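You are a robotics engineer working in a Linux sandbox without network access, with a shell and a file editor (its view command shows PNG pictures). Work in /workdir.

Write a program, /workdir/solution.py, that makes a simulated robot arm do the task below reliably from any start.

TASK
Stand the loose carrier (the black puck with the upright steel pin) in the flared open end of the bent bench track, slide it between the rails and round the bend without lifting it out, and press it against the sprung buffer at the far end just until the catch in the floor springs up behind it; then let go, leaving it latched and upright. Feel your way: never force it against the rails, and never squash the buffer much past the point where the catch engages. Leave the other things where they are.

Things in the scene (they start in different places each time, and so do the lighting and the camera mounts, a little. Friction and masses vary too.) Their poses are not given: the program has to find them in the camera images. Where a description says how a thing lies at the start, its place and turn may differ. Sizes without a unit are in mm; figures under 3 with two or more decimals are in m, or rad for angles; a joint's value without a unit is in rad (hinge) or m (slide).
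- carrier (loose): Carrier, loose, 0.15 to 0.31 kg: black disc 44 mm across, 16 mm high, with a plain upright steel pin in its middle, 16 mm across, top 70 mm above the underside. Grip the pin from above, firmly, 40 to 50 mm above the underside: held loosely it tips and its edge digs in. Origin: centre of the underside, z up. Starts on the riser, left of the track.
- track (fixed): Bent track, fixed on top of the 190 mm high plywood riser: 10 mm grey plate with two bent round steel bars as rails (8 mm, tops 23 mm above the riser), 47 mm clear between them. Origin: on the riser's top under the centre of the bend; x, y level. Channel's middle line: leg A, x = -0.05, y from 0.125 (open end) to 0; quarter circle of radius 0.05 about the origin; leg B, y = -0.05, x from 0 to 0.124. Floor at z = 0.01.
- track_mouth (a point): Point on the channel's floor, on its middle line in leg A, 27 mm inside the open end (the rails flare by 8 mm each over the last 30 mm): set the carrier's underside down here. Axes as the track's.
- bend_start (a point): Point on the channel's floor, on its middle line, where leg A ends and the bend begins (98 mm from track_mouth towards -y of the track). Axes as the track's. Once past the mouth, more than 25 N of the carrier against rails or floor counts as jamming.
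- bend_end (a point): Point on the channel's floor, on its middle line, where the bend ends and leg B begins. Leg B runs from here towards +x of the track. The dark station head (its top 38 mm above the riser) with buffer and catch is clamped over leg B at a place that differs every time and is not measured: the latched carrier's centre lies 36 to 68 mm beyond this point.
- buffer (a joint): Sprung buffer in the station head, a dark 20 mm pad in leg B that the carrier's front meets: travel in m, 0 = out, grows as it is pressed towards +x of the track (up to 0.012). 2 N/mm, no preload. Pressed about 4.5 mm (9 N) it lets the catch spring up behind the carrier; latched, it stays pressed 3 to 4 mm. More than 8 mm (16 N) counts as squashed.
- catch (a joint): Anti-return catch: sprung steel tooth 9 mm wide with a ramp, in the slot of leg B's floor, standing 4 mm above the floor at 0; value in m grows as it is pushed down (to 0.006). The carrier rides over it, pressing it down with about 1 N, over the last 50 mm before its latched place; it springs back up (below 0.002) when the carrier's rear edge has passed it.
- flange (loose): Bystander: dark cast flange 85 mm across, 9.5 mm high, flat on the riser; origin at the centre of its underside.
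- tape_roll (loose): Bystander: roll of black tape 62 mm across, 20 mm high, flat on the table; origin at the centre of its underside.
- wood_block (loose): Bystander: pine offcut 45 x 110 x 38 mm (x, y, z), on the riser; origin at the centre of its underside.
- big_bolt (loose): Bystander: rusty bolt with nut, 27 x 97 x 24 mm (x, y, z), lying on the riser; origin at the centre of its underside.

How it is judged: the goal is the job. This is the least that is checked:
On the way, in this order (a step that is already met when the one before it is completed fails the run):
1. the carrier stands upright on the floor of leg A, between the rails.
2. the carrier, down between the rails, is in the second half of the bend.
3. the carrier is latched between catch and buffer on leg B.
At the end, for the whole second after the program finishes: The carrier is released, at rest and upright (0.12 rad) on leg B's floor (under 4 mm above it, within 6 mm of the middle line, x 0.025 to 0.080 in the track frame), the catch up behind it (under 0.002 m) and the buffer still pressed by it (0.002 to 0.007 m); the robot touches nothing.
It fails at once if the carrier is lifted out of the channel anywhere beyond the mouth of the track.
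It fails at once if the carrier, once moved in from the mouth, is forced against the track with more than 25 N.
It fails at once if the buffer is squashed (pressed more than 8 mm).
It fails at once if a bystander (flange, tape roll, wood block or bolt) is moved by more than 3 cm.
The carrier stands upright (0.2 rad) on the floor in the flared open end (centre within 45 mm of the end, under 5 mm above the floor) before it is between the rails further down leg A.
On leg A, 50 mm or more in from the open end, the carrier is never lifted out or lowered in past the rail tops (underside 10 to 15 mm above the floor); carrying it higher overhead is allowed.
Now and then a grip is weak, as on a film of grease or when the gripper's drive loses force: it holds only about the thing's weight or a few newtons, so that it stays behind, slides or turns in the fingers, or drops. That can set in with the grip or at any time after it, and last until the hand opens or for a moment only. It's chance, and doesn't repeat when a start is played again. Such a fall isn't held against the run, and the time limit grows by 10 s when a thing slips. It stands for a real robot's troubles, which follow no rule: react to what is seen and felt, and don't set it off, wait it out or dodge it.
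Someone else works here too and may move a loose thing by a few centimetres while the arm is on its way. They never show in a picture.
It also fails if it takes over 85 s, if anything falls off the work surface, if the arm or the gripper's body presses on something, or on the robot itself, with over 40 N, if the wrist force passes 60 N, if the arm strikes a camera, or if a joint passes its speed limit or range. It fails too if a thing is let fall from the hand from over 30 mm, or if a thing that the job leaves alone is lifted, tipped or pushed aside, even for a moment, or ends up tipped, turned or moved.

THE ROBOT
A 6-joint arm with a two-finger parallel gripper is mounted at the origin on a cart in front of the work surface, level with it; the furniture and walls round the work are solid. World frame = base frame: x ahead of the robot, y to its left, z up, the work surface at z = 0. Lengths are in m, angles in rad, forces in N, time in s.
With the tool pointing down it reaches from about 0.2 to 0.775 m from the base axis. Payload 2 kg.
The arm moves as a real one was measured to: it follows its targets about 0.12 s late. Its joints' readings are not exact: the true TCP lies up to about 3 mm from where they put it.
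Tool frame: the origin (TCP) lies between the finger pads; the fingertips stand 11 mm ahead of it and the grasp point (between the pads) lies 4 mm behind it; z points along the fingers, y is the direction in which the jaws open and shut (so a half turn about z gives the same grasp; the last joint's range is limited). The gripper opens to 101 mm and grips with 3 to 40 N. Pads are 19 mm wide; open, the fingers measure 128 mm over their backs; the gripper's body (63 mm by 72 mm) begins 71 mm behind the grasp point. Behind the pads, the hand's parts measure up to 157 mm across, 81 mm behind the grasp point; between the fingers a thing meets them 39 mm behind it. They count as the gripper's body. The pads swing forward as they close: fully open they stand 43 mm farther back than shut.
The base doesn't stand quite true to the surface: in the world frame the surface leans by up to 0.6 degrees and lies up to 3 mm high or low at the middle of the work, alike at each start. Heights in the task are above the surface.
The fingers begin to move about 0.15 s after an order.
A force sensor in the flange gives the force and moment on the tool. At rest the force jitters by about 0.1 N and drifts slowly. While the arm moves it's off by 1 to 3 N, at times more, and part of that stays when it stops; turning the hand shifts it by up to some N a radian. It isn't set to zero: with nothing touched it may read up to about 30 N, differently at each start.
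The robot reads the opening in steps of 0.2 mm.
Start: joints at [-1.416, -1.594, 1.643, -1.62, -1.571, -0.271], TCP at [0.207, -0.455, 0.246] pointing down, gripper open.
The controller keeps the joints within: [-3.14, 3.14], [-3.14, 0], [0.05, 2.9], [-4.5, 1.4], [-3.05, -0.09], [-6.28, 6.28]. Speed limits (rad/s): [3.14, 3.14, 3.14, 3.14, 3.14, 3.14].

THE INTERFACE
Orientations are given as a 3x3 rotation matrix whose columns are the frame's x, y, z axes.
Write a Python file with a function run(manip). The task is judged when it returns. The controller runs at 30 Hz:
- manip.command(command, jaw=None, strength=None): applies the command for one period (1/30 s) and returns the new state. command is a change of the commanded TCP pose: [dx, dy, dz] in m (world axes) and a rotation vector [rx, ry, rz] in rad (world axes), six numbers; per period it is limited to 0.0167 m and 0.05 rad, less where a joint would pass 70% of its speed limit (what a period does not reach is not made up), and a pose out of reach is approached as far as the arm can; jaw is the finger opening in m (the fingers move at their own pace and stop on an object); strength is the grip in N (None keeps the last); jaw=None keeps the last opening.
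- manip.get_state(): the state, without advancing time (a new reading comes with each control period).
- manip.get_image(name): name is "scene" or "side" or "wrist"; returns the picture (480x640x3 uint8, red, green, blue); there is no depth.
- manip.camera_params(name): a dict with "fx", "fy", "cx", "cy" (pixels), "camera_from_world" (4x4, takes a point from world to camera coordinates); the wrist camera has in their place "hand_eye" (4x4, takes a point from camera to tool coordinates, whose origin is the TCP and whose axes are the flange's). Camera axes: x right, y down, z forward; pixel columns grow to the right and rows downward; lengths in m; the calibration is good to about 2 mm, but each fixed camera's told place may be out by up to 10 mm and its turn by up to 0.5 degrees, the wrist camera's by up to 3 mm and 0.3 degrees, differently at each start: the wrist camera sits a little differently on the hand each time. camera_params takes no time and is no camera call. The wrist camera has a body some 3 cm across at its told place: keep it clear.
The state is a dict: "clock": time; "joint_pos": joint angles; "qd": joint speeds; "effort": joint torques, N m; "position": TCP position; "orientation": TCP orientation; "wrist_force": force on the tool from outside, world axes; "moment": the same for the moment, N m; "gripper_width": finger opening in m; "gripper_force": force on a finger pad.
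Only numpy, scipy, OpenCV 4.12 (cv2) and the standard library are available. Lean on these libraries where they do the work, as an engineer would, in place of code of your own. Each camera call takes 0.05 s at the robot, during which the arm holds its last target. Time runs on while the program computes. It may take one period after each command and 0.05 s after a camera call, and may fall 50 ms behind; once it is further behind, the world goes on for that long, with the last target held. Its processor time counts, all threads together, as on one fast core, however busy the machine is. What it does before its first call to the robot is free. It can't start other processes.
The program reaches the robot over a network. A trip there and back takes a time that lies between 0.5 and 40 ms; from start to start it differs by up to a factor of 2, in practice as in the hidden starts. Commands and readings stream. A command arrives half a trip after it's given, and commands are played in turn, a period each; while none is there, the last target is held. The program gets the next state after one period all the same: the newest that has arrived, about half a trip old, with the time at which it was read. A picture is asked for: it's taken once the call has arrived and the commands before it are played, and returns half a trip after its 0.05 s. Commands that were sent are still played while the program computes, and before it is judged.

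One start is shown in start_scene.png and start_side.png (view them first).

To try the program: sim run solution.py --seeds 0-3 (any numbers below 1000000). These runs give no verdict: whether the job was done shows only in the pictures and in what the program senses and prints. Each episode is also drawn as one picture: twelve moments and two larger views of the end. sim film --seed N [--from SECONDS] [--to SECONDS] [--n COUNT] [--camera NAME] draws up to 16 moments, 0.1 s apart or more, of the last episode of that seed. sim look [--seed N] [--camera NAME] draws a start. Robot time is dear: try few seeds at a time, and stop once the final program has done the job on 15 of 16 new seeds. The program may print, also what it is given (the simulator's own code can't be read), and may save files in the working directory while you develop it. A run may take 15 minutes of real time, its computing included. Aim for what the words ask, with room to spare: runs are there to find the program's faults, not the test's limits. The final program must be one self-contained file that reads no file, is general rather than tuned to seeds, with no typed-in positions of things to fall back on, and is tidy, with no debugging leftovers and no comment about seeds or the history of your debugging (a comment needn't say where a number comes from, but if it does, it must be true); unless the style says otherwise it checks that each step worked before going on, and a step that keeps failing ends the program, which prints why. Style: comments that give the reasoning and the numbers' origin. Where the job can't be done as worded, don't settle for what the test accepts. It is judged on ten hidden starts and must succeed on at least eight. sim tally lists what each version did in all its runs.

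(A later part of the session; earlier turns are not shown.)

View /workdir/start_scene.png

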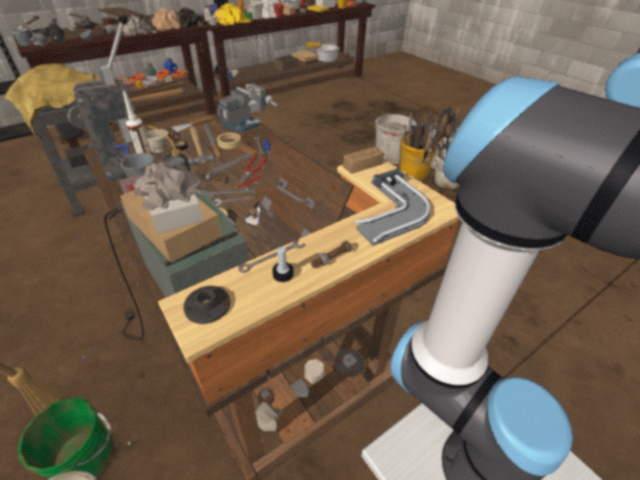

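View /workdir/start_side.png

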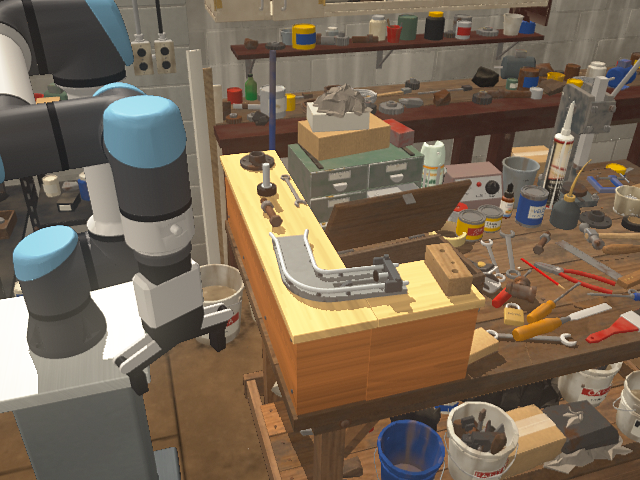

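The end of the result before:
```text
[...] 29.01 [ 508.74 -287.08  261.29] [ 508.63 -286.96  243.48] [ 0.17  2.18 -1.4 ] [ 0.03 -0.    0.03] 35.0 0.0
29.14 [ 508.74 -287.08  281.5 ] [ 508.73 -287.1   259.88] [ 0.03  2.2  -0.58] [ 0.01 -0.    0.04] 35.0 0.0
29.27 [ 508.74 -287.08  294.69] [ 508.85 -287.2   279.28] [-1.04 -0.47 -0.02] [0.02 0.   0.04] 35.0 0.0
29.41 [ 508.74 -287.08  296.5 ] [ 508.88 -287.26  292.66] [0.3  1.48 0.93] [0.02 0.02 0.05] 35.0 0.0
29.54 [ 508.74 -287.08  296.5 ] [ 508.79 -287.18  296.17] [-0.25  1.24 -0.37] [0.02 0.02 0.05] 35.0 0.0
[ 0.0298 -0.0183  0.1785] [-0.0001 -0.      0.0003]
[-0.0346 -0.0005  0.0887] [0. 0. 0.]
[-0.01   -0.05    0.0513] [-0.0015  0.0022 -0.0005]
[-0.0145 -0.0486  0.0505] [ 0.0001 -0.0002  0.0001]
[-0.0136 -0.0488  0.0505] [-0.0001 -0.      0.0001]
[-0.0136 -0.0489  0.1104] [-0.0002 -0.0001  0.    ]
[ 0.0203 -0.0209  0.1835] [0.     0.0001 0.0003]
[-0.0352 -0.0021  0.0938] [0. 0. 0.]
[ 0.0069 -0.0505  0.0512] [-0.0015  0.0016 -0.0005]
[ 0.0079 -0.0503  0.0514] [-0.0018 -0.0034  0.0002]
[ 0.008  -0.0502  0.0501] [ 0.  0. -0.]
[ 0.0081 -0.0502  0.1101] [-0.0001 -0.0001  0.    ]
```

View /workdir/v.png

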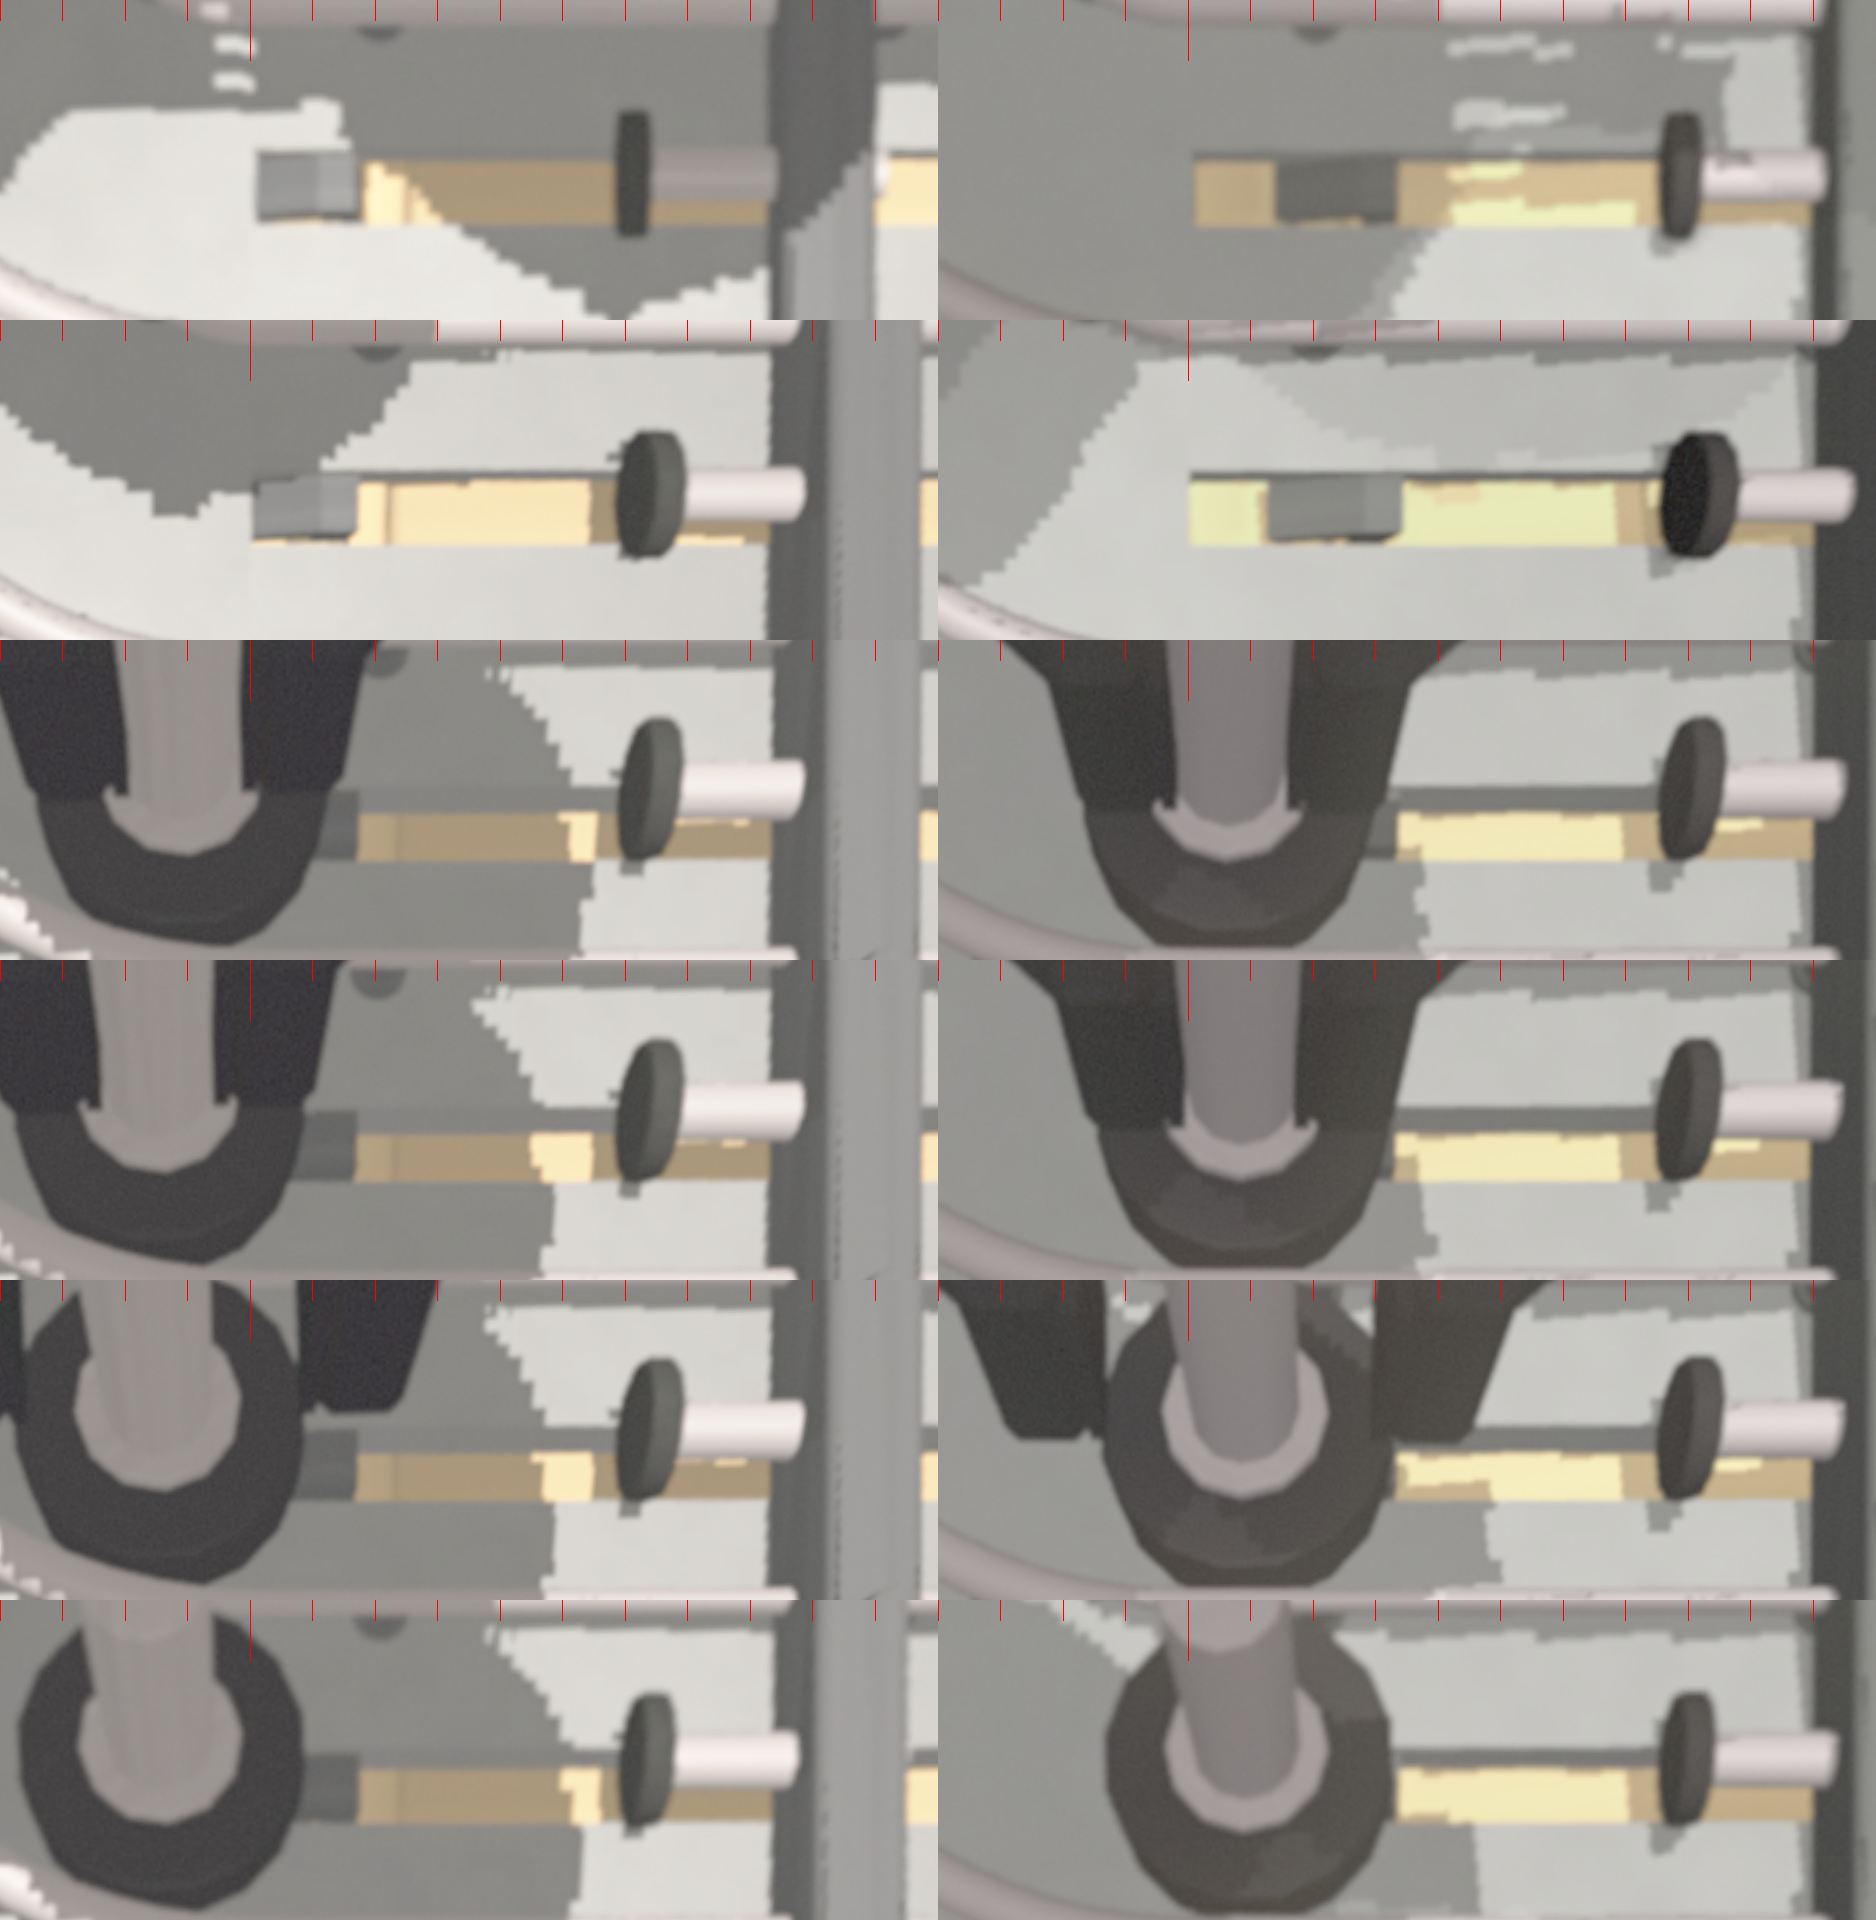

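```bash
cd /workdir; cat > solution.py <<'E'
"""Stand the carrier in the bent track, slide it round the bend and latch it at the buffer.

The fixed cameras only say where to look. The track, the station and the carrier (also while it
is held) are all measured with the wrist camera at one hand orientation, so that camera's mounting
error largely cancels. What remains is taken up by yielding to the wrist force. Whatever goes wrong
with the carrier, the remedy is the same: let go where it is supported, find it, grip it afresh and
go on from where it stands.

Units are m, rad, N and s. "Given" numbers come from the task sheet; "measured" ones from pictures
and force records of this cell.
"""
import cv2
import numpy as np
from scipy.ndimage import find_objects, gaussian_filter1d, label, maximum_filter
from scipy.optimize import least_squares
from scipy.spatial.transform import Rotation

# Given geometry. Track heights are above the riser's top, carrier heights above its underside.
RISER_TOP = 0.190
FLOOR = 0.010
BEND_R = 0.050
LEG_A = 0.125
FLARE_LENGTH = 0.030
RAIL_R, RAIL_Z = 0.004, 0.019           # 8 mm bars, tops at 23 mm
RAIL_OFFSET = 0.047 / 2 + RAIL_R        # from the middle line to a bar's axis
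DISC_R, DISC_H = 0.022, 0.016
PIN_WIDTH = 0.016
BUFFER_RATE = 2000.0                    # N/m

# Measured: the steel collar at the foot of the pin, and where the catch's ramp comes out of the
# floor and levels off, counted back from the tooth's holding face.
COLLAR_R, COLLAR_TOP = 0.012, 0.018
RAMP_FOOT, RAMP_TOP = 0.013, 0.006

# Places in the channel are distances s along its middle line, from the open end.
S_BEND = LEG_A
S_LEG_B = S_BEND + BEND_R * np.pi / 2
S_SET_DOWN = 0.024      # the whole disc is on the floor, and the flare still adds some play

DT = 1 / 30
UP = np.array([0.0, 0.0, 1.0])
# The hand points down with its jaws along leg B: the buffer is then pressed by a pad's face and
# not by friction. The wrist camera leads along leg A. Columns: tool axes in the track's frame.
HAND_IN_TRACK = np.array([[0.0, -1.0, 0.0], [-1.0, 0.0, 0.0], [0.0, 0.0, -1.0]])

# TCP heights above the carrier's underside.
GRIP_HEIGHT = 0.041     # the grasp point, 4 mm higher, is in the middle of the advised 40 to 50 mm
HOVER_HEIGHT = 0.090    # the fingertips, 11 mm lower, clear the 70 mm pin
SURVEY_HEIGHT = 0.150   # the wrist camera takes in the riser's whole width
CARRY_HEIGHT = 0.040    # the carrier's underside above the riser: 16 mm over the bolt
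JAW_OPEN = 0.044        # 14 mm beside the pin, and the fingers stay short of the station head
GRIP_FORCE = 40.0       # the most the gripper gives; the sheet asks for a firm grip

# Measured stiffness of the held carrier against floor or rail is up to 17 N/mm, and the loop's
# delay about 0.16 s. This gain makes stiffness * gain * delay about 0.6, which doesn't ring.
YIELD_GAIN = 0.00022    # m/s per N
FLOOR_LOAD = 2.5        # borne by the floor while sliding: about the carrier's own weight
FORCE_LIMIT = 18.0      # well short of the 25 N that counts as jamming
SLIP_LIMIT = 0.002      # the pads alone give 1 mm at 16 N (measured)
ATTEMPTS = 5


class Setback(Exception):
    """A step didn't work; a fresh grip may cure it."""


class Failure(Exception):
    """The job can't be carried on."""


# ---------------------------------------------------------------------------------- geometry

def middle_line(s):
    """Point (at z = 0), forward direction and outward normal at s, in the track's frame."""
    s = np.asarray(s, float)
    turn = np.clip((s - S_BEND) / BEND_R, 0, np.pi / 2)
    outward = np.stack([-np.cos(turn), -np.sin(turn), 0 * turn], -1)
    ahead = np.stack([np.sin(turn), -np.cos(turn), 0 * turn], -1)
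    straight = s - S_BEND - BEND_R * turn
    return BEND_R * outward + straight[..., None] * ahead, ahead, outward


class Track:
    """The track's place in the world, from a pose (x, y, z, yaw)."""

    def __init__(self, pose):
        self.pose = np.array(pose, float)
        self.origin = self.pose[:3]
        self.axes = Rotation.from_euler("z", self.pose[3]).as_matrix()

    def to_world(self, points):
        return np.asarray(points) @ self.axes.T + self.origin

    def to_track(self, points):
        return (points - self.origin) @ self.axes

    def floor_at(self, s):
        """The floor's middle, the forward direction and the outward normal at s, in the world."""
        point, ahead, outward = middle_line(s)
        return self.to_world(point + FLOOR * UP), ahead @ self.axes.T, outward @ self.axes.T

    def progress(self, point):
        """s of a point that is over the channel, or None."""
        stations = np.arange(0, S_LEG_B + 0.1, 0.0001)
        gaps = np.linalg.norm((self.floor_at(stations)[0] - point)[:, :2], axis=1)
        nearest = gaps.argmin()
        # The flared end leaves the disc 9.5 mm of play to each side.
        return stations[nearest] if nearest > 0 and gaps[nearest] < 0.012 else None


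# ------------------------------------------------------------------------------------ vision

class View:
    """A picture together with the camera's pose when it was taken."""

    def __init__(self, image, params, world_from_camera, zoom=1.0):
        self.rgb = image.astype(np.float32)
        self.focal = np.array([params["fx"], params["fy"]])
        self.centre = np.array([params["cx"], params["cy"]])
        self.axes, self.eye = world_from_camera[:3, :3], world_from_camera[:3, 3]
        self.zoom = zoom

    def project(self, points):
        local = (points - self.eye) @ self.axes
        return local[..., :2] / local[..., 2:] * self.focal * self.zoom + self.centre

    def sample(self, pixels):
        """Colours at a 2-D array of pixel positions; black outside the picture."""
        return cv2.remap(self.rgb, pixels.astype(np.float32), None, cv2.INTER_LINEAR)

    def plan(self, xs, ys, z):
        """The picture redrawn as a map of the level plane at height z."""
        return self.sample(self.project(np.stack(np.broadcast_arrays(xs[:, None], ys, z), -1)))


# The arm throws hard shadows. Ratios of colours ignore them, and ratios of brightness nearly do.
# The small constants keep the noise of black pixels down.

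def yellowness(rgb):
    """Measured: about 0.4 on plywood and 0 on steel, lit or not."""
    return np.log((rgb[..., 1] + 4) / (rgb[..., 2] + 4))


def pinkness(rgb):
    """Measured: 0.04 to 0.1 higher on the rails than on the floor, far lower on plywood."""
    return np.log((rgb[..., 0] + 4) / (rgb[..., 1] + 4)) - yellowness(rgb)


def log_brightness(rgb):
    return np.log(rgb.mean(-1) + 8)


def is_plywood(rgb):
    return (yellowness(rgb) > 0.22) & (rgb[..., 1] > 50)


def grid_around(point, reach, step):
    offsets = np.arange(-reach, reach, step)
    return point[0] + offsets, point[1] + offsets


def find_edges(view, points, rising, signal, reach, least_slope):
    """Look up to `reach` pixels across a model's level outline for the edge where `signal` rises.

    `rising` holds the outline's normals in the direction of the rise. Returns which points have an
    edge, the edges' pixels and the outline's normals in the picture.
    """
    pixels = view.project(points)
    along = view.project(points + 1e-4 * np.cross(UP, rising)) - pixels
    across = view.project(points + 1e-4 * rising) - pixels
    normals = along[:, ::-1] * [1, -1] / np.linalg.norm(along, axis=1, keepdims=True)
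    normals *= np.sign(np.sum(normals * across, axis=1, keepdims=True))
    offsets = np.arange(-reach, reach + 0.1, 0.25)
    profiles = signal(view.sample(pixels[:, None] + offsets[:, None] * normals[:, None]))
    # The running maximum discards a second rise after a dip, such as the glare along a rail makes.
    profiles = np.maximum.accumulate(gaussian_filter1d(profiles, 3, axis=1, mode="nearest"), axis=1)
    slopes = np.gradient(profiles, offsets, axis=1)
    edges = pixels + offsets[slopes.argmax(1), None] * normals
    size = np.array(view.rgb.shape[1::-1])
    inside = np.all((pixels > reach) & (pixels < size - 1 - reach), axis=1)
    return inside & (slopes.max(1) > least_slope), edges, normals


def edge_gaps(matches, place):
    """Distances in pixels from model points, put in the world by `place`, to their edges."""
    return np.concatenate([np.sum((view.project(place(points)) - edges) * normals, axis=1)
                           for view, points, edges, normals in matches])


def search_track(views, xs, ys, yaws):
    """Best match, on a grid of poses, of a grey bent strip with plywood on both sides."""
    step = xs[1] - xs[0]
    plans = np.array([view.plan(xs, ys, RISER_TOP + RAIL_Z) for view in views])
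    grey = (yellowness(plans) < 0.2) & (plans[..., 1] > 30)
    evidence = (grey.mean(0) - is_plywood(plans).mean(0)).astype(np.float32)
    line, _, outward = middle_line(np.linspace(0.005, S_LEG_B + 0.06, 60))
    half = int(1.4 * LEG_A / step)
    # The strip is 63 mm wide over its rails.
    bands = ((np.linspace(-0.031, 0.031, 9), 1), ((-0.044, -0.040, -0.036, 0.036, 0.040, 0.044), -1))
    best_score, best = -np.inf, None
    for yaw in yaws:
        kernel = np.zeros((2 * half + 1, 2 * half + 1), np.float32)
        for offsets, sign in bands:
            points = Track([0, 0, 0, yaw]).to_world(np.vstack([line + d * outward for d in offsets]))
            cells = np.round(points[:, :2] / step).astype(int) + half
            np.add.at(kernel, tuple(cells.T), sign / len(cells))
        score = cv2.filter2D(evidence, -1, kernel, borderType=cv2.BORDER_CONSTANT)
        i, j = np.unravel_index(score.argmax(), score.shape)
        if score[i, j] > best_score:
            best_score, best = score[i, j], Track([xs[i], ys[j], RISER_TOP, yaw])
    return best


def rail_outline(view, track):
    """Where lines of sight graze the rails' inner sides (track frame), and the normals there."""
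    eye = track.to_track(view.eye)
    line, _, outward = middle_line(np.arange(FLARE_LENGTH + 0.003, S_LEG_B + 0.06, 0.003))
    line, outward = np.vstack([line, line]), np.vstack([outward, -outward])
    axis = line + RAIL_OFFSET * outward + RAIL_Z * UP
    slope = np.sum((axis - eye) * outward, axis=1, keepdims=True) / (eye[2] - RAIL_Z)
    return axis - RAIL_R * (outward + slope * UP) / np.hypot(1, slope), outward


def fit_track(views, track):
    """Fit the track to the rails' inner edges; also returns the share of the outline that fits.

    Two more unknowns are fitted: a common shift of the edges from blur, and the views' zoom, since
    the wrist camera's told focal length is 2 to 4 % too long (measured). Views from two heights
    tell zoom from distance.
    """
    for reach in (12, 6, 3):
        matches, tried = [], 0
        for view in views:
            points, outward = rail_outline(view, track)
            found, edges, normals = find_edges(view, track.to_world(points), outward @ track.axes.T,
                                               pinkness, reach, 0.005)
            matches.append((view, points[found], edges[found], normals[found]))
            tried += len(points)

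        def misfit(guess):
            for view in views:
                view.zoom = guess[5]
            return edge_gaps(matches, Track(guess[:4]).to_world) - guess[4]

        if sum(len(match[1]) for match in matches) < tried / 3:
            return track, 0.0
        fit = least_squares(misfit, np.r_[track.pose, 0, views[0].zoom],
                            loss="soft_l1", f_scale=0.5, x_scale="jac")
        track, gaps = Track(fit.x[:4]), misfit(fit.x)
    return track, np.sum(np.abs(gaps) < 1.5) / tried


def find_station(view, track):
    """s of the catch's holding face and of the buffer's face, or None.

    Between the two, plywood shows through the slot in the floor. Latched, the 44 mm disc presses the
    buffer by 3 to 4 mm, so that stretch must be about 41 mm long.
    """
    stations = S_LEG_B + np.arange(0, 0.11, 0.0002)
    floor, _, outward = track.floor_at(stations)
    strip = floor + np.linspace(-0.001, 0.003, 5)[:, None, None] * outward
    runs, _ = label(np.median(yellowness(view.sample(view.project(strip))), axis=0) > 0.2)
    for (run,) in find_objects(runs):
        catch, buffer = stations[run][[0, -1]]
        if abs(buffer - catch - 0.041) < 0.004:
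            return catch, buffer
    return None


def carrier_likeness(view, xs, ys, base):
    """Map of how much each place looks like a grey collar in a black disc on lighter ground."""
    step = xs[1] - xs[0]
    plan = view.plan(xs, ys, base + DISC_H)
    half = int(0.034 / step)
    i, j = np.mgrid[-half:half + 1, -half:half + 1]
    radius, sector = step * np.hypot(i, j), np.floor(np.arctan2(j, i) / (np.pi / 4)) % 8

    def ring_means(picture, inner, outer):
        masks = [(radius >= inner) & (radius <= outer) & (sector == k) for k in range(8)]
        return np.array([cv2.filter2D(picture, -1, mask / mask.sum()) for mask in masks])

    shade = log_brightness(plan)
    collar = ring_means(shade - 2 * np.clip(yellowness(plan), 0, None), 0.004, 0.011)
    contrast = np.minimum(collar, ring_means(shade, 0.026, 0.033)) - ring_means(shade, 0.015, 0.020)
    # The pin hides up to two of the eight sectors; the worst of the others must still show it.
    return np.sort(contrast, axis=0)[2:5].mean(0)


def best_places(likeness, xs, ys, z, count):
    """The highest peaks of a map that are a disc's radius apart, as world points."""
    span = int(2 * DISC_R / (xs[1] - xs[0]))
    i, j = np.nonzero((likeness == maximum_filter(likeness, span)) & (likeness > 0))
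    return [np.array([xs[i[k]], ys[j[k]], z]) for k in np.argsort(-likeness[i, j])[:count]]


def fit_carrier(view, centre, arc=2.2):
    """Fit an upright carrier's x and y to the outlines of its disc and collar.

    Only the part within `arc` of the side facing the camera is used: the pin or the fingers hide
    the rest. Returns the underside's centre and the share of the outline that fits.
    """
    for reach in (8, 4):
        eye = view.eye - centre
        angles = np.arctan2(eye[1], eye[0]) + np.arange(-arc, arc, 0.08)
        outward = np.c_[np.cos(angles), np.sin(angles), 0 * angles]
        matches = []
        for radius, low, high, sign in ((DISC_R, 0, DISC_H, 1), (COLLAR_R, DISC_H, COLLAR_TOP, -1)):
            # Where a cylinder's side is seen, its lower rim is the outline; elsewhere the upper.
            points = radius * outward + np.where(outward @ eye > radius, low, high)[:, None] * UP
            found, edges, normals = find_edges(view, centre + points, sign * outward,
                                               log_brightness, reach, 0.08)
            matches.append((view, points[found], edges[found], normals[found]))

        def misfit(guess):
            # The third unknown is the edges' common shift from blur, a pixel at most.
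            return edge_gaps(matches, lambda points: points + np.r_[guess[:2], centre[2]]) - guess[2]

        if sum(len(match[1]) for match in matches) < len(angles) / 2:
            return centre, 0.0
        fit = least_squares(misfit, np.r_[centre[:2], 0], loss="cauchy", f_scale=0.7, x_scale="jac",
                            bounds=([-np.inf, -np.inf, -1], [np.inf, np.inf, 1]))
        centre = np.r_[fit.x[:2], centre[2]]
    return centre, np.sum(np.abs(fit.fun) < 1.5) / (2 * len(angles))


# --------------------------------------------------------------------------------------- arm

class Arm:
    """Keeps the commanded pose and the force sensor's zero."""

    def __init__(self, manip):
        self.manip = manip
        self.state = manip.get_state()
        self.target = np.array(self.state["position"])
        self.axes = np.array(self.state["orientation"])
        self.zero = np.array(self.state["wrist_force"])
        self.zoom = 1.0

    @property
    def force(self):
        return self.state["wrist_force"] - self.zero

    def step(self, shift=(0, 0, 0), spin=(0, 0, 0), **grip):
        self.state = self.manip.command(np.r_[shift, spin], **grip)
        self.target = self.target + shift

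    def wait(self, seconds, **grip):
        for _ in range(round(seconds / DT)):
            self.step(**grip)

    def mean_reading(self):
        readings = []
        for _ in range(4):
            self.step()
            readings.append(self.state["wrist_force"])
        return np.mean(readings, axis=0)

    def tare(self):
        self.zero = self.mean_reading()

    def move(self, goal, speed=0.25, axes=None, settle=0.3, watch=None):
        """Go straight to `goal` at a mean `speed`, calling `watch` each period.

        The cosine profile peaks at 1.57 times the mean, which keeps 0.25 m/s and 0.7 rad/s under
        the controller's limits per period, and its acceleration is kept to 1.5 m/s^2. The default
        `settle` is over twice the arm's lag.
        """
        shift = goal - self.target
        spin = np.zeros(3)
        if axes is not None:
            spin, self.axes = Rotation.from_matrix(axes @ self.axes.T).as_rotvec(), axes
        length = np.linalg.norm(shift)
        seconds = max(length / speed, np.pi * np.sqrt(length / 3), np.linalg.norm(spin) / 0.7, DT)
        shares = np.diff(-np.cos(np.linspace(0, np.pi, int(np.ceil(seconds / DT)) + 1)) / 2)
        for share in np.r_[shares, np.zeros(round(settle / DT))]:
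            self.step(shift * share, spin * share)
            if watch:
                watch()

    def look(self):
        """A wrist picture, placed by the latest reading of the arm's pose."""
        tool = np.eye(4)
        tool[:3, :3], tool[:3, 3] = self.state["orientation"], self.state["position"]
        params = self.manip.camera_params("wrist")
        return View(self.manip.get_image("wrist"), params, tool @ params["hand_eye"], self.zoom)

    def fixed_views(self):
        views = []
        for name in ("scene", "side"):
            params = self.manip.camera_params(name)
            views.append(View(self.manip.get_image(name), params,
                              np.linalg.inv(params["camera_from_world"])))
        return views


# --------------------------------------------------------------------------------------- job

class Job:
    def __init__(self, manip):
        self.arm = Arm(manip)
        self.track = None
        self.s_touch = None     # s of the carrier's centre when its front meets the buffer
        self.s_latched = None   # and when its rear is at the catch's holding face
        self.hints = []         # where to look for the carrier, the likeliest first
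        self.held = None        # the carrier's underside relative to the TCP
        self.grip_width = None
        self.s = None           # commanded place along the channel
        self.give = None        # what has been yielded to floor and rails so far

    def run(self):
        self.survey()
        for _ in range(ATTEMPTS):
            try:
                carrier = self.find_carrier()
                if self.is_latched(carrier):
                    return
                self.s = self.track.progress(self.grip(carrier))
                if self.s is None:
                    self.carry_to_mouth()
                self.give = self.arm.target + self.held - self.track.floor_at(self.s)[0]
                self.latch(self.slide())
                self.let_go()
                carrier = self.see_carrier(self.hints[0])
                if carrier is not None and self.is_latched(carrier):
                    return
                raise Setback("the released carrier isn't seen in its latched place")
            except Setback as reason:
                print(f"{self.arm.state['clock']:.1f} s: {reason}")
                self.let_go()
        raise Failure(f"the carrier isn't latched after {ATTEMPTS} attempts")

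    # Finding things

    def survey(self):
        """Measure the track and its station, and note where the carrier seems to be."""
        arm = self.arm
        fixed = arm.fixed_views()
        # The hand starts beside the riser, too low to cross what stands on it.
        arm.move(np.r_[arm.target[:2], RISER_TOP + SURVEY_HEIGHT], settle=0)
        # Searched: all the arm can reach ahead of it, with leg B pointing roughly away from it.
        xs, ys = np.arange(0.2, 0.78, 0.004), np.arange(-0.7, 0.7, 0.004)
        track = search_track(fixed, xs, ys, np.radians(np.arange(-40, 41, 4)))
        for shift in (0.0, -0.015, 0.015):
            # Both views hold the whole track; they lie 70 mm apart sideways and 90 mm in height.
            arm.move(track.to_world([0.03, shift - 0.02, 0.18]), axes=track.axes @ HAND_IN_TRACK)
            high = arm.look()
            track = search_track([high], *grid_around(track.origin, 0.2, 0.002),
                                 track.pose[3] + np.radians(np.arange(-8, 9, 2)))
            arm.move(track.to_world([-0.04, shift - 0.005, 0.09]))
            track, share = fit_track([high, arm.look()], track)
            station = find_station(high, track)
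            if share > 0.7 and station:
                break
        else:
            raise Failure("the track and its station can't be made out")
        self.track, arm.zoom = track, high.zoom
        self.s_latched, self.s_touch = station[0] + DISC_R, station[1] - DISC_R

        # The carrier starts beyond the open end. The two fixed cameras disagree by up to 25 mm.
        xs, ys = grid_around(track.floor_at(-0.22)[0], 0.22, 0.002)
        scene, side = (carrier_likeness(view, xs, ys, RISER_TOP) for view in fixed)
        likeness = np.where(scene > 0, scene + maximum_filter(side, 25), 0)
        self.hints = best_places(likeness, xs, ys, track.origin[2], 3)

    def ground_under(self, point):
        in_channel = self.track.progress(point) is not None
        return np.r_[point[:2], self.track.origin[2] + FLOOR * in_channel]

    def see_carrier(self, near):
        """The upright carrier's underside, if the wrist camera sees it within 0.1 m of `near`."""
        view = self.arm.look()
        xs, ys = grid_around(near, 0.1, 0.0015)
        for place in best_places(carrier_likeness(view, xs, ys, near[2]), xs, ys, near[2], 3):
            # On the channel's floor it stands higher, and so nearer along the line of sight.
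            sight = place - view.eye
            on_floor = place + sight * (self.track.origin[2] + FLOOR - place[2]) / sight[2]
            on_riser = place + sight * (self.track.origin[2] - place[2]) / sight[2]
            in_channel = self.track.progress(on_floor) is not None
            centre, share = fit_carrier(view, on_floor if in_channel else on_riser)
            if share > 0.65:
                return centre
        return None

    def find_carrier(self):
        """Look where the carrier is thought to be, then all along the riser from the open end."""
        arm = self.arm
        sweep = [self.ground_under(self.track.floor_at(s)[0]) for s in (-0.05, -0.17, -0.29)]
        for hint in self.hints + sweep:
            if np.linalg.norm((hint - arm.target)[:2]) < 0.03:
                carrier = self.see_carrier(hint)
                if carrier is not None:
                    return carrier
            arm.move(hint + SURVEY_HEIGHT * UP)
            carrier = self.see_carrier(hint)
            if carrier is not None:
                return carrier
        raise Failure("no upright carrier is to be seen")

    def is_latched(self, carrier):
        """Left alone, the carrier keeps the buffer pressed 3 mm or more only if the catch holds it.

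        Friction alone, about 1 N, holds 0.5 mm.
        """
        s = self.track.progress(carrier)
        return s is not None and s > (self.s_touch + self.s_latched) / 2 + 0.0003

    # Gripping

    def grip(self, carrier):
        """Grip the pin and return where the carrier stands.

        It is looked at again above the pin and around it, since someone may have moved it.
        """
        arm = self.arm
        arm.step(jaw=JAW_OPEN, strength=GRIP_FORCE)
        for _ in range(4):
            arm.move(carrier + HOVER_HEIGHT * UP, 0.15)
            carrier = self.see_again(carrier)
            if np.linalg.norm((carrier - arm.target)[:2]) > 0.004:
                continue
            arm.tare()
            arm.move(carrier + GRIP_HEIGHT * UP, 0.07, watch=self.watch_for_knock)
            carrier = self.see_again(carrier)
            if np.linalg.norm((carrier - arm.target)[:2]) < 0.003:
                break
            arm.move(arm.target + (HOVER_HEIGHT - GRIP_HEIGHT) * UP, 0.1, settle=0)
        else:
            raise Setback("the carrier doesn't keep still")
        arm.tare()
        arm.wait(0.8, jaw=0.0)
        self.grip_width = arm.state["gripper_width"]
        # The pads give 1.6 mm at full force (measured).
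        if abs(self.grip_width - PIN_WIDTH) > 0.004:
            raise Setback("the fingers didn't close on the pin")
        carrier, share = fit_carrier(arm.look(), carrier, arc=1.3)
        if share < 0.6:
            raise Setback("the carrier isn't upright between the fingers")
        self.held = carrier - arm.target
        self.watch_grip()
        return carrier

    def see_again(self, carrier):
        carrier = self.see_carrier(carrier)
        if carrier is None:
            raise Setback("the carrier is gone from under the hand")
        return carrier

    def watch_for_knock(self):
        # Three times what the sensor errs by in motion.
        if np.linalg.norm(self.arm.force) > 9:
            raise Setback("the hand ran into something")

    def is_clamped(self):
        """False once the pin has left the pads, levered them apart, or the drive has gone weak."""
        state = self.arm.state
        return (abs(state["gripper_width"] - self.grip_width) < 0.0012
                and state["gripper_force"] > GRIP_FORCE / 2)

    def watch_grip(self):
        if not self.is_clamped():
            raise Setback("the grip has given way")

    def has_slipped(self):
        """Whether the picture shows the carrier elsewhere in the hand than it was gripped."""
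        expected = self.arm.state["position"] + self.held
        seen, share = fit_carrier(self.arm.look(), expected, arc=1.3)
        return share < 0.5 or np.linalg.norm(seen - expected) > SLIP_LIMIT

    def let_go(self):
        """Open and rise clear of the pin."""
        arm = self.arm
        here = self.ground_under(arm.target)
        self.hints = [here] + self.hints[:2]
        self.held = None
        if arm.state["gripper_width"] < JAW_OPEN - 0.002:
            arm.wait(0.6, jaw=JAW_OPEN)
        arm.move(np.r_[here[:2], max(arm.target[2], here[2] + HOVER_HEIGHT)], 0.1)

    # Carrying

    def carry_to_mouth(self):
        arm = self.arm
        standing = arm.target.copy()
        # A weak grip mostly shows in the first millimetres, where a fall does no harm.
        for height in (0.008, CARRY_HEIGHT):
            arm.move(standing + height * UP, 0.07, settle=0.2)
            if self.has_slipped() or not self.is_clamped():
                self.put_down(standing[2], slipped=True)
                raise Setback("the carrier slipped while being lifted")

        self.s = S_SET_DOWN
        seat = self.track.floor_at(self.s)[0] - self.held
        arm.move(np.r_[seat[:2], arm.target[2]], 0.18, watch=self.watch_carry)
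        slipped = self.has_slipped() or not self.is_clamped()
        touched = self.put_down(seat[2], slipped)
        if slipped or self.has_slipped():
            raise Setback("the carrier slipped on its way to the track")
        if not touched:
            raise Setback("the floor wasn't felt")
        if arm.target[2] > seat[2] + 0.005:
            arm.move(standing + CARRY_HEIGHT * UP - (standing - arm.target) * [1, 1, 0], 0.07)
            arm.move(standing + CARRY_HEIGHT * UP, 0.18, watch=self.watch_carry)
            self.put_down(standing[2], slipped=True)
            raise Setback("the carrier came down on a rail")

    def watch_carry(self):
        if self.arm.state["gripper_width"] < PIN_WIDTH / 2:
            raise Setback("the carrier fell out of the hand")

    def put_down(self, height, slipped):
        """Lower the hand until the carrier is felt to stand, which is expected at TCP `height`.

        A carrier that has slipped may hang lower, so the whole way is then felt. At 5 mm/s the
        arm's lag adds about 10 N. Returns whether it was felt.
        """
        arm = self.arm
        if not slipped:
            arm.move(np.r_[arm.target[:2], height + 0.006], 0.06, watch=self.watch_for_knock)
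        arm.tare()
        while arm.target[2] > height - 0.005 and arm.state["gripper_width"] > PIN_WIDTH / 2:
            arm.step(-(0.005 if slipped else 0.004) * DT * UP)
            if arm.force[2] > 2:
                # A true contact stays when the arm rests; the sensor's error in motion mostly goes.
                arm.wait(0.15)
                if (arm.mean_reading() - arm.zero)[2] > 2:
                    return True
        return False

    # Feeling along the channel

    def advance(self, speed, follow_floor=True):
        """Move along the channel for one period, yielding to the rails and to the floor."""
        arm = self.arm
        self.watch_grip()
        force = arm.force
        if np.linalg.norm(force) > FORCE_LIMIT:
            raise Setback(f"the carrier is stuck ({np.linalg.norm(force):.0f} N)")
        self.s += speed * DT
        floor, _, outward = self.track.floor_at(self.s)
        # Sideways, 1.5 N is ignored as the sensor's error.
        sideways = force @ outward - np.clip(force @ outward, -1.5, 1.5)
        self.give = self.give + 2 * YIELD_GAIN * sideways * DT * outward
        if follow_floor:
            self.give[2] += YIELD_GAIN * (force[2] - FLOOR_LOAD) * DT
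        arm.step(floor + self.give - self.held - arm.target)

    def resistance(self):
        return -self.arm.force @ self.track.floor_at(self.s)[1]

    def slide(self):
        """Slide to just short of the buffer; returns the drag felt on the last stretch.

        The catch stops sinking about 1.5 mm above the floor (measured), so the carrier must climb
        the rest of the ramp. That stretch is taken slowly, for the hand to have time to yield.
        """
        tooth = self.s_latched - 2 * DISC_R     # s when the disc's front is at the holding face
        end = self.s_touch - 0.002
        level = self.give[2]
        drags, periods, stalled = [], 0, 0
        while self.s < end:
            on_ramp = tooth - RAMP_FOOT < self.s < tooth - RAMP_TOP + 0.002
            speed = 0.004 if on_ramp else min(0.022, 0.006 + 2 * (end - self.s))
            # Full speed up to the 3 N of drag and sensor error, none from 8 N.
            load = np.linalg.norm(self.arm.force - FLOOR_LOAD * UP)
            ease = np.clip((8 - load) / 5, 0, 1)
            self.advance(speed * ease)
            # The bench's lean makes up to 2 mm over the track's length, the catch 2 mm more.
            self.give[2] = np.clip(self.give[2], level - 0.003, level + 0.004)
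            stalled = stalled + 1 if ease < 0.1 else 0
            if stalled * DT > 3:
                raise Setback("the carrier doesn't slide on")
            if self.s > end - 0.015:
                drags.append(self.resistance())
            periods += 1
            if periods % 15 == 0 and self.has_slipped():
                raise Setback("the carrier slipped in the fingers")
        return np.median(drags) if drags else 0.0

    def latch(self, drag):
        """Press the buffer past the 4.5 mm at which the catch springs up, and prove that it has."""
        for depth in (0.0053, 0.0060, 0.0067):
            self.press(depth, drag)
            self.seat()
            if self.catch_holds(drag):
                return
        raise Setback("the catch doesn't hold")

    def press(self, depth, drag):
        """Press until the buffer's force shows `depth`.

        Should the force be misread, the travel ends it: arm and pads give a further 0.15 mm per N
        (measured), and 1 mm is allowed for the error of the buffer's place.
        """
        goal = BUFFER_RATE * depth
        farthest = self.s_touch + depth + 0.00015 * goal + 0.001
        while self.s < farthest:
            missing = goal + drag - self.resistance()
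            if missing < 0.3:
                break
            # Slowing to 1.5 mm/s keeps the overshoot from the arm's lag under 0.3 mm.
            self.advance(np.clip(0.001 * missing, 0.0015, 0.006), follow_floor=False)
        self.arm.wait(0.2)

    def seat(self):
        """Bring the carrier down to the floor, now that its rear has left the catch."""
        for _ in range(round(1.5 / DT)):
            if self.arm.force[2] > 6:
                break
            self.give[2] -= 0.002 * DT
            self.advance(0, follow_floor=False)

    def catch_holds(self, drag):
        """Draw back gently: a latched carrier resists before the buffer is all the way out."""
        while self.s > self.s_touch - 0.001:
            self.advance(-0.003)
            # Going back, the drag alone reads -drag; 3 N more is the catch.
            if self.resistance() < min(drag, 1.0) - 5:
                for _ in range(round(1 / DT)):
                    self.advance(-YIELD_GAIN * 2 * self.resistance())
                return True
        return False


def run(manip):
    try:
        Job(manip).run()
        print("The carrier is latched and released.")
    except Failure as reason:
        print(f"Giving up: {reason}.")
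E
cat > dbg.py <<'E'

def _trace(cls,name,post=None):
    f=getattr(cls,name)
    def g(self,*a,**k):
        r=f(self,*a,**k)
        with np.printoptions(precision=4,suppress=True):
            print('  .%s t=%.1f'%(name,self.arm.state['clock']),'F',np.round(self.arm.force,1),post(self,r) if post else r)
        return r
    setattr(cls,name,g)
_trace(Job,'survey',lambda j,r:(j.track.pose,round(float(j.arm.zoom),3),np.array([j.s_touch-S_LEG_B,j.s_latched-j.s_touch]),np.array(j.hints)[:,:2].ravel()))
_trace(Job,'grip',lambda j,r:(r,j.held))
_trace(Job,'put_down',lambda j,r:(r,j.arm.target[2]-j.track.origin[2]-GRIP_HEIGHT))
_trace(Job,'slide',lambda j,r:(np.round(r,1),j.give))
for _n in ('press','seat','catch_holds'): _trace(Job,_n,lambda j,r:(r,'over %.1f'%((j.s-j.s_touch)*1e3),j.give))
_il=Job.is_latched
def _isl(j,c):
    s=j.track.progress(c); r=_il(j,c)
    if s: print('  .is_latched',r,'pressed %.1f  past catch %.1f'%((s-j.s_touch)*1e3,(s-j.s_latched)*1e3))
    return r
Job.is_latched=_isl
E
cat solution.py dbg.py wrap.py > dev.py; sim run dev.py --seeds 3-4
```

```text
seed 3: ran (39.23 s, 0.88 s of it while the program computed)
  peaks (forces smoothed over 0.04 s; joint_speed as a share of its limit): {'wrist_N': 13.37, 'joint_speed': 0.36}; upsets: ['carrier was moved 25 mm at 3.0 s']
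  printed:
      .survey t=3.7 F [-0.2 -0.6 -0.8] (array([ 0.5008, -0.2488,  0.1914,  0.0035]), 0.975, array([0.0368, 0.0028]), array([ 0.4236, -0.024 ]))
      .grip t=8.6 F [-0.8  0.4  2.4] (array([ 0.4183, -0.0149,  0.1914]), array([ 0.0003,  0.0005, -0.041 ]))
      .put_down t=13.9 F [-1.7  0.9  7.6] (True, np.float64(0.009333333333332673))
      .slide t=30.0 F [-0.6  2.   2.9] (np.float64(1.0), array([-0.    ,  0.0001,  0.0014]))
      .press t=32.4 F [-11.8   1.5   3.1] (None, 'over 6.7', array([-0.    ,  0.0003,  0.0014]))
      .seat t=33.1 F [-11.7   2.3   6.3] (None, 'over 6.7', array([-0.    ,  0.0003,  0.    ]))
      .catch_holds t=36.1 F [0.5 0.8 2.9] (True, 'over 1.8', array([-0.    ,  0.0004, -0.0004]))
      .is_latched True pressed 2.0  past catch -0.8
    The carrier is latched and released.
    log/305985.pkl
seed 4: ran (40.62 s, 0.71 s of it while the program computed)
  peaks (forces smoothed over 0.04 s; joint_speed as a share of its limit): {'wrist_N': 14.23, 'joint_speed': 0.41}
  printed:
      .survey t=3.6 F [ 0.5  1.6 -0.2] (array([ 0.5055, -0.2363,  0.1861, -0.0934]), 0.983, array([0.0538, 0.0014]), array([0.4519, 0.0839]))
      .grip t=8.9 F [-0.7 -0.2  2.2] (array([0.4602, 0.0762, 0.1861]), array([ 0.0004,  0.0004, -0.041 ]))
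      .put_down t=14.7 F [-1.2  0.9  7.1] (True, np.float64(0.008933333333332662))
      .slide t=31.6 F [-1.3  1.2  2.6] (np.float64(1.5), array([0.    , 0.0003, 0.0009]))
      .press t=34.0 F [-11.8   2.3   2.1] (None, 'over 6.0', array([0.    , 0.0004, 0.0009]))
      .seat t=34.6 F [-12.7   3.7   6.1] (None, 'over 6.0', array([ 0.    ,  0.0004, -0.0005]))
      .catch_holds t=37.6 F [0.4 1.2 2.9] (True, 'over 1.0', array([ 0.0001,  0.0005, -0.0009]))
      .is_latched True pressed 1.3  past catch -0.1
    The carrier is latched and released.
    log/317310.pkl
seed 3 drawn, picture: /workdir/pics/film_10_3.png
seed 4 drawn, picture: /workdir/pics/film_10_4.png
2 run
```

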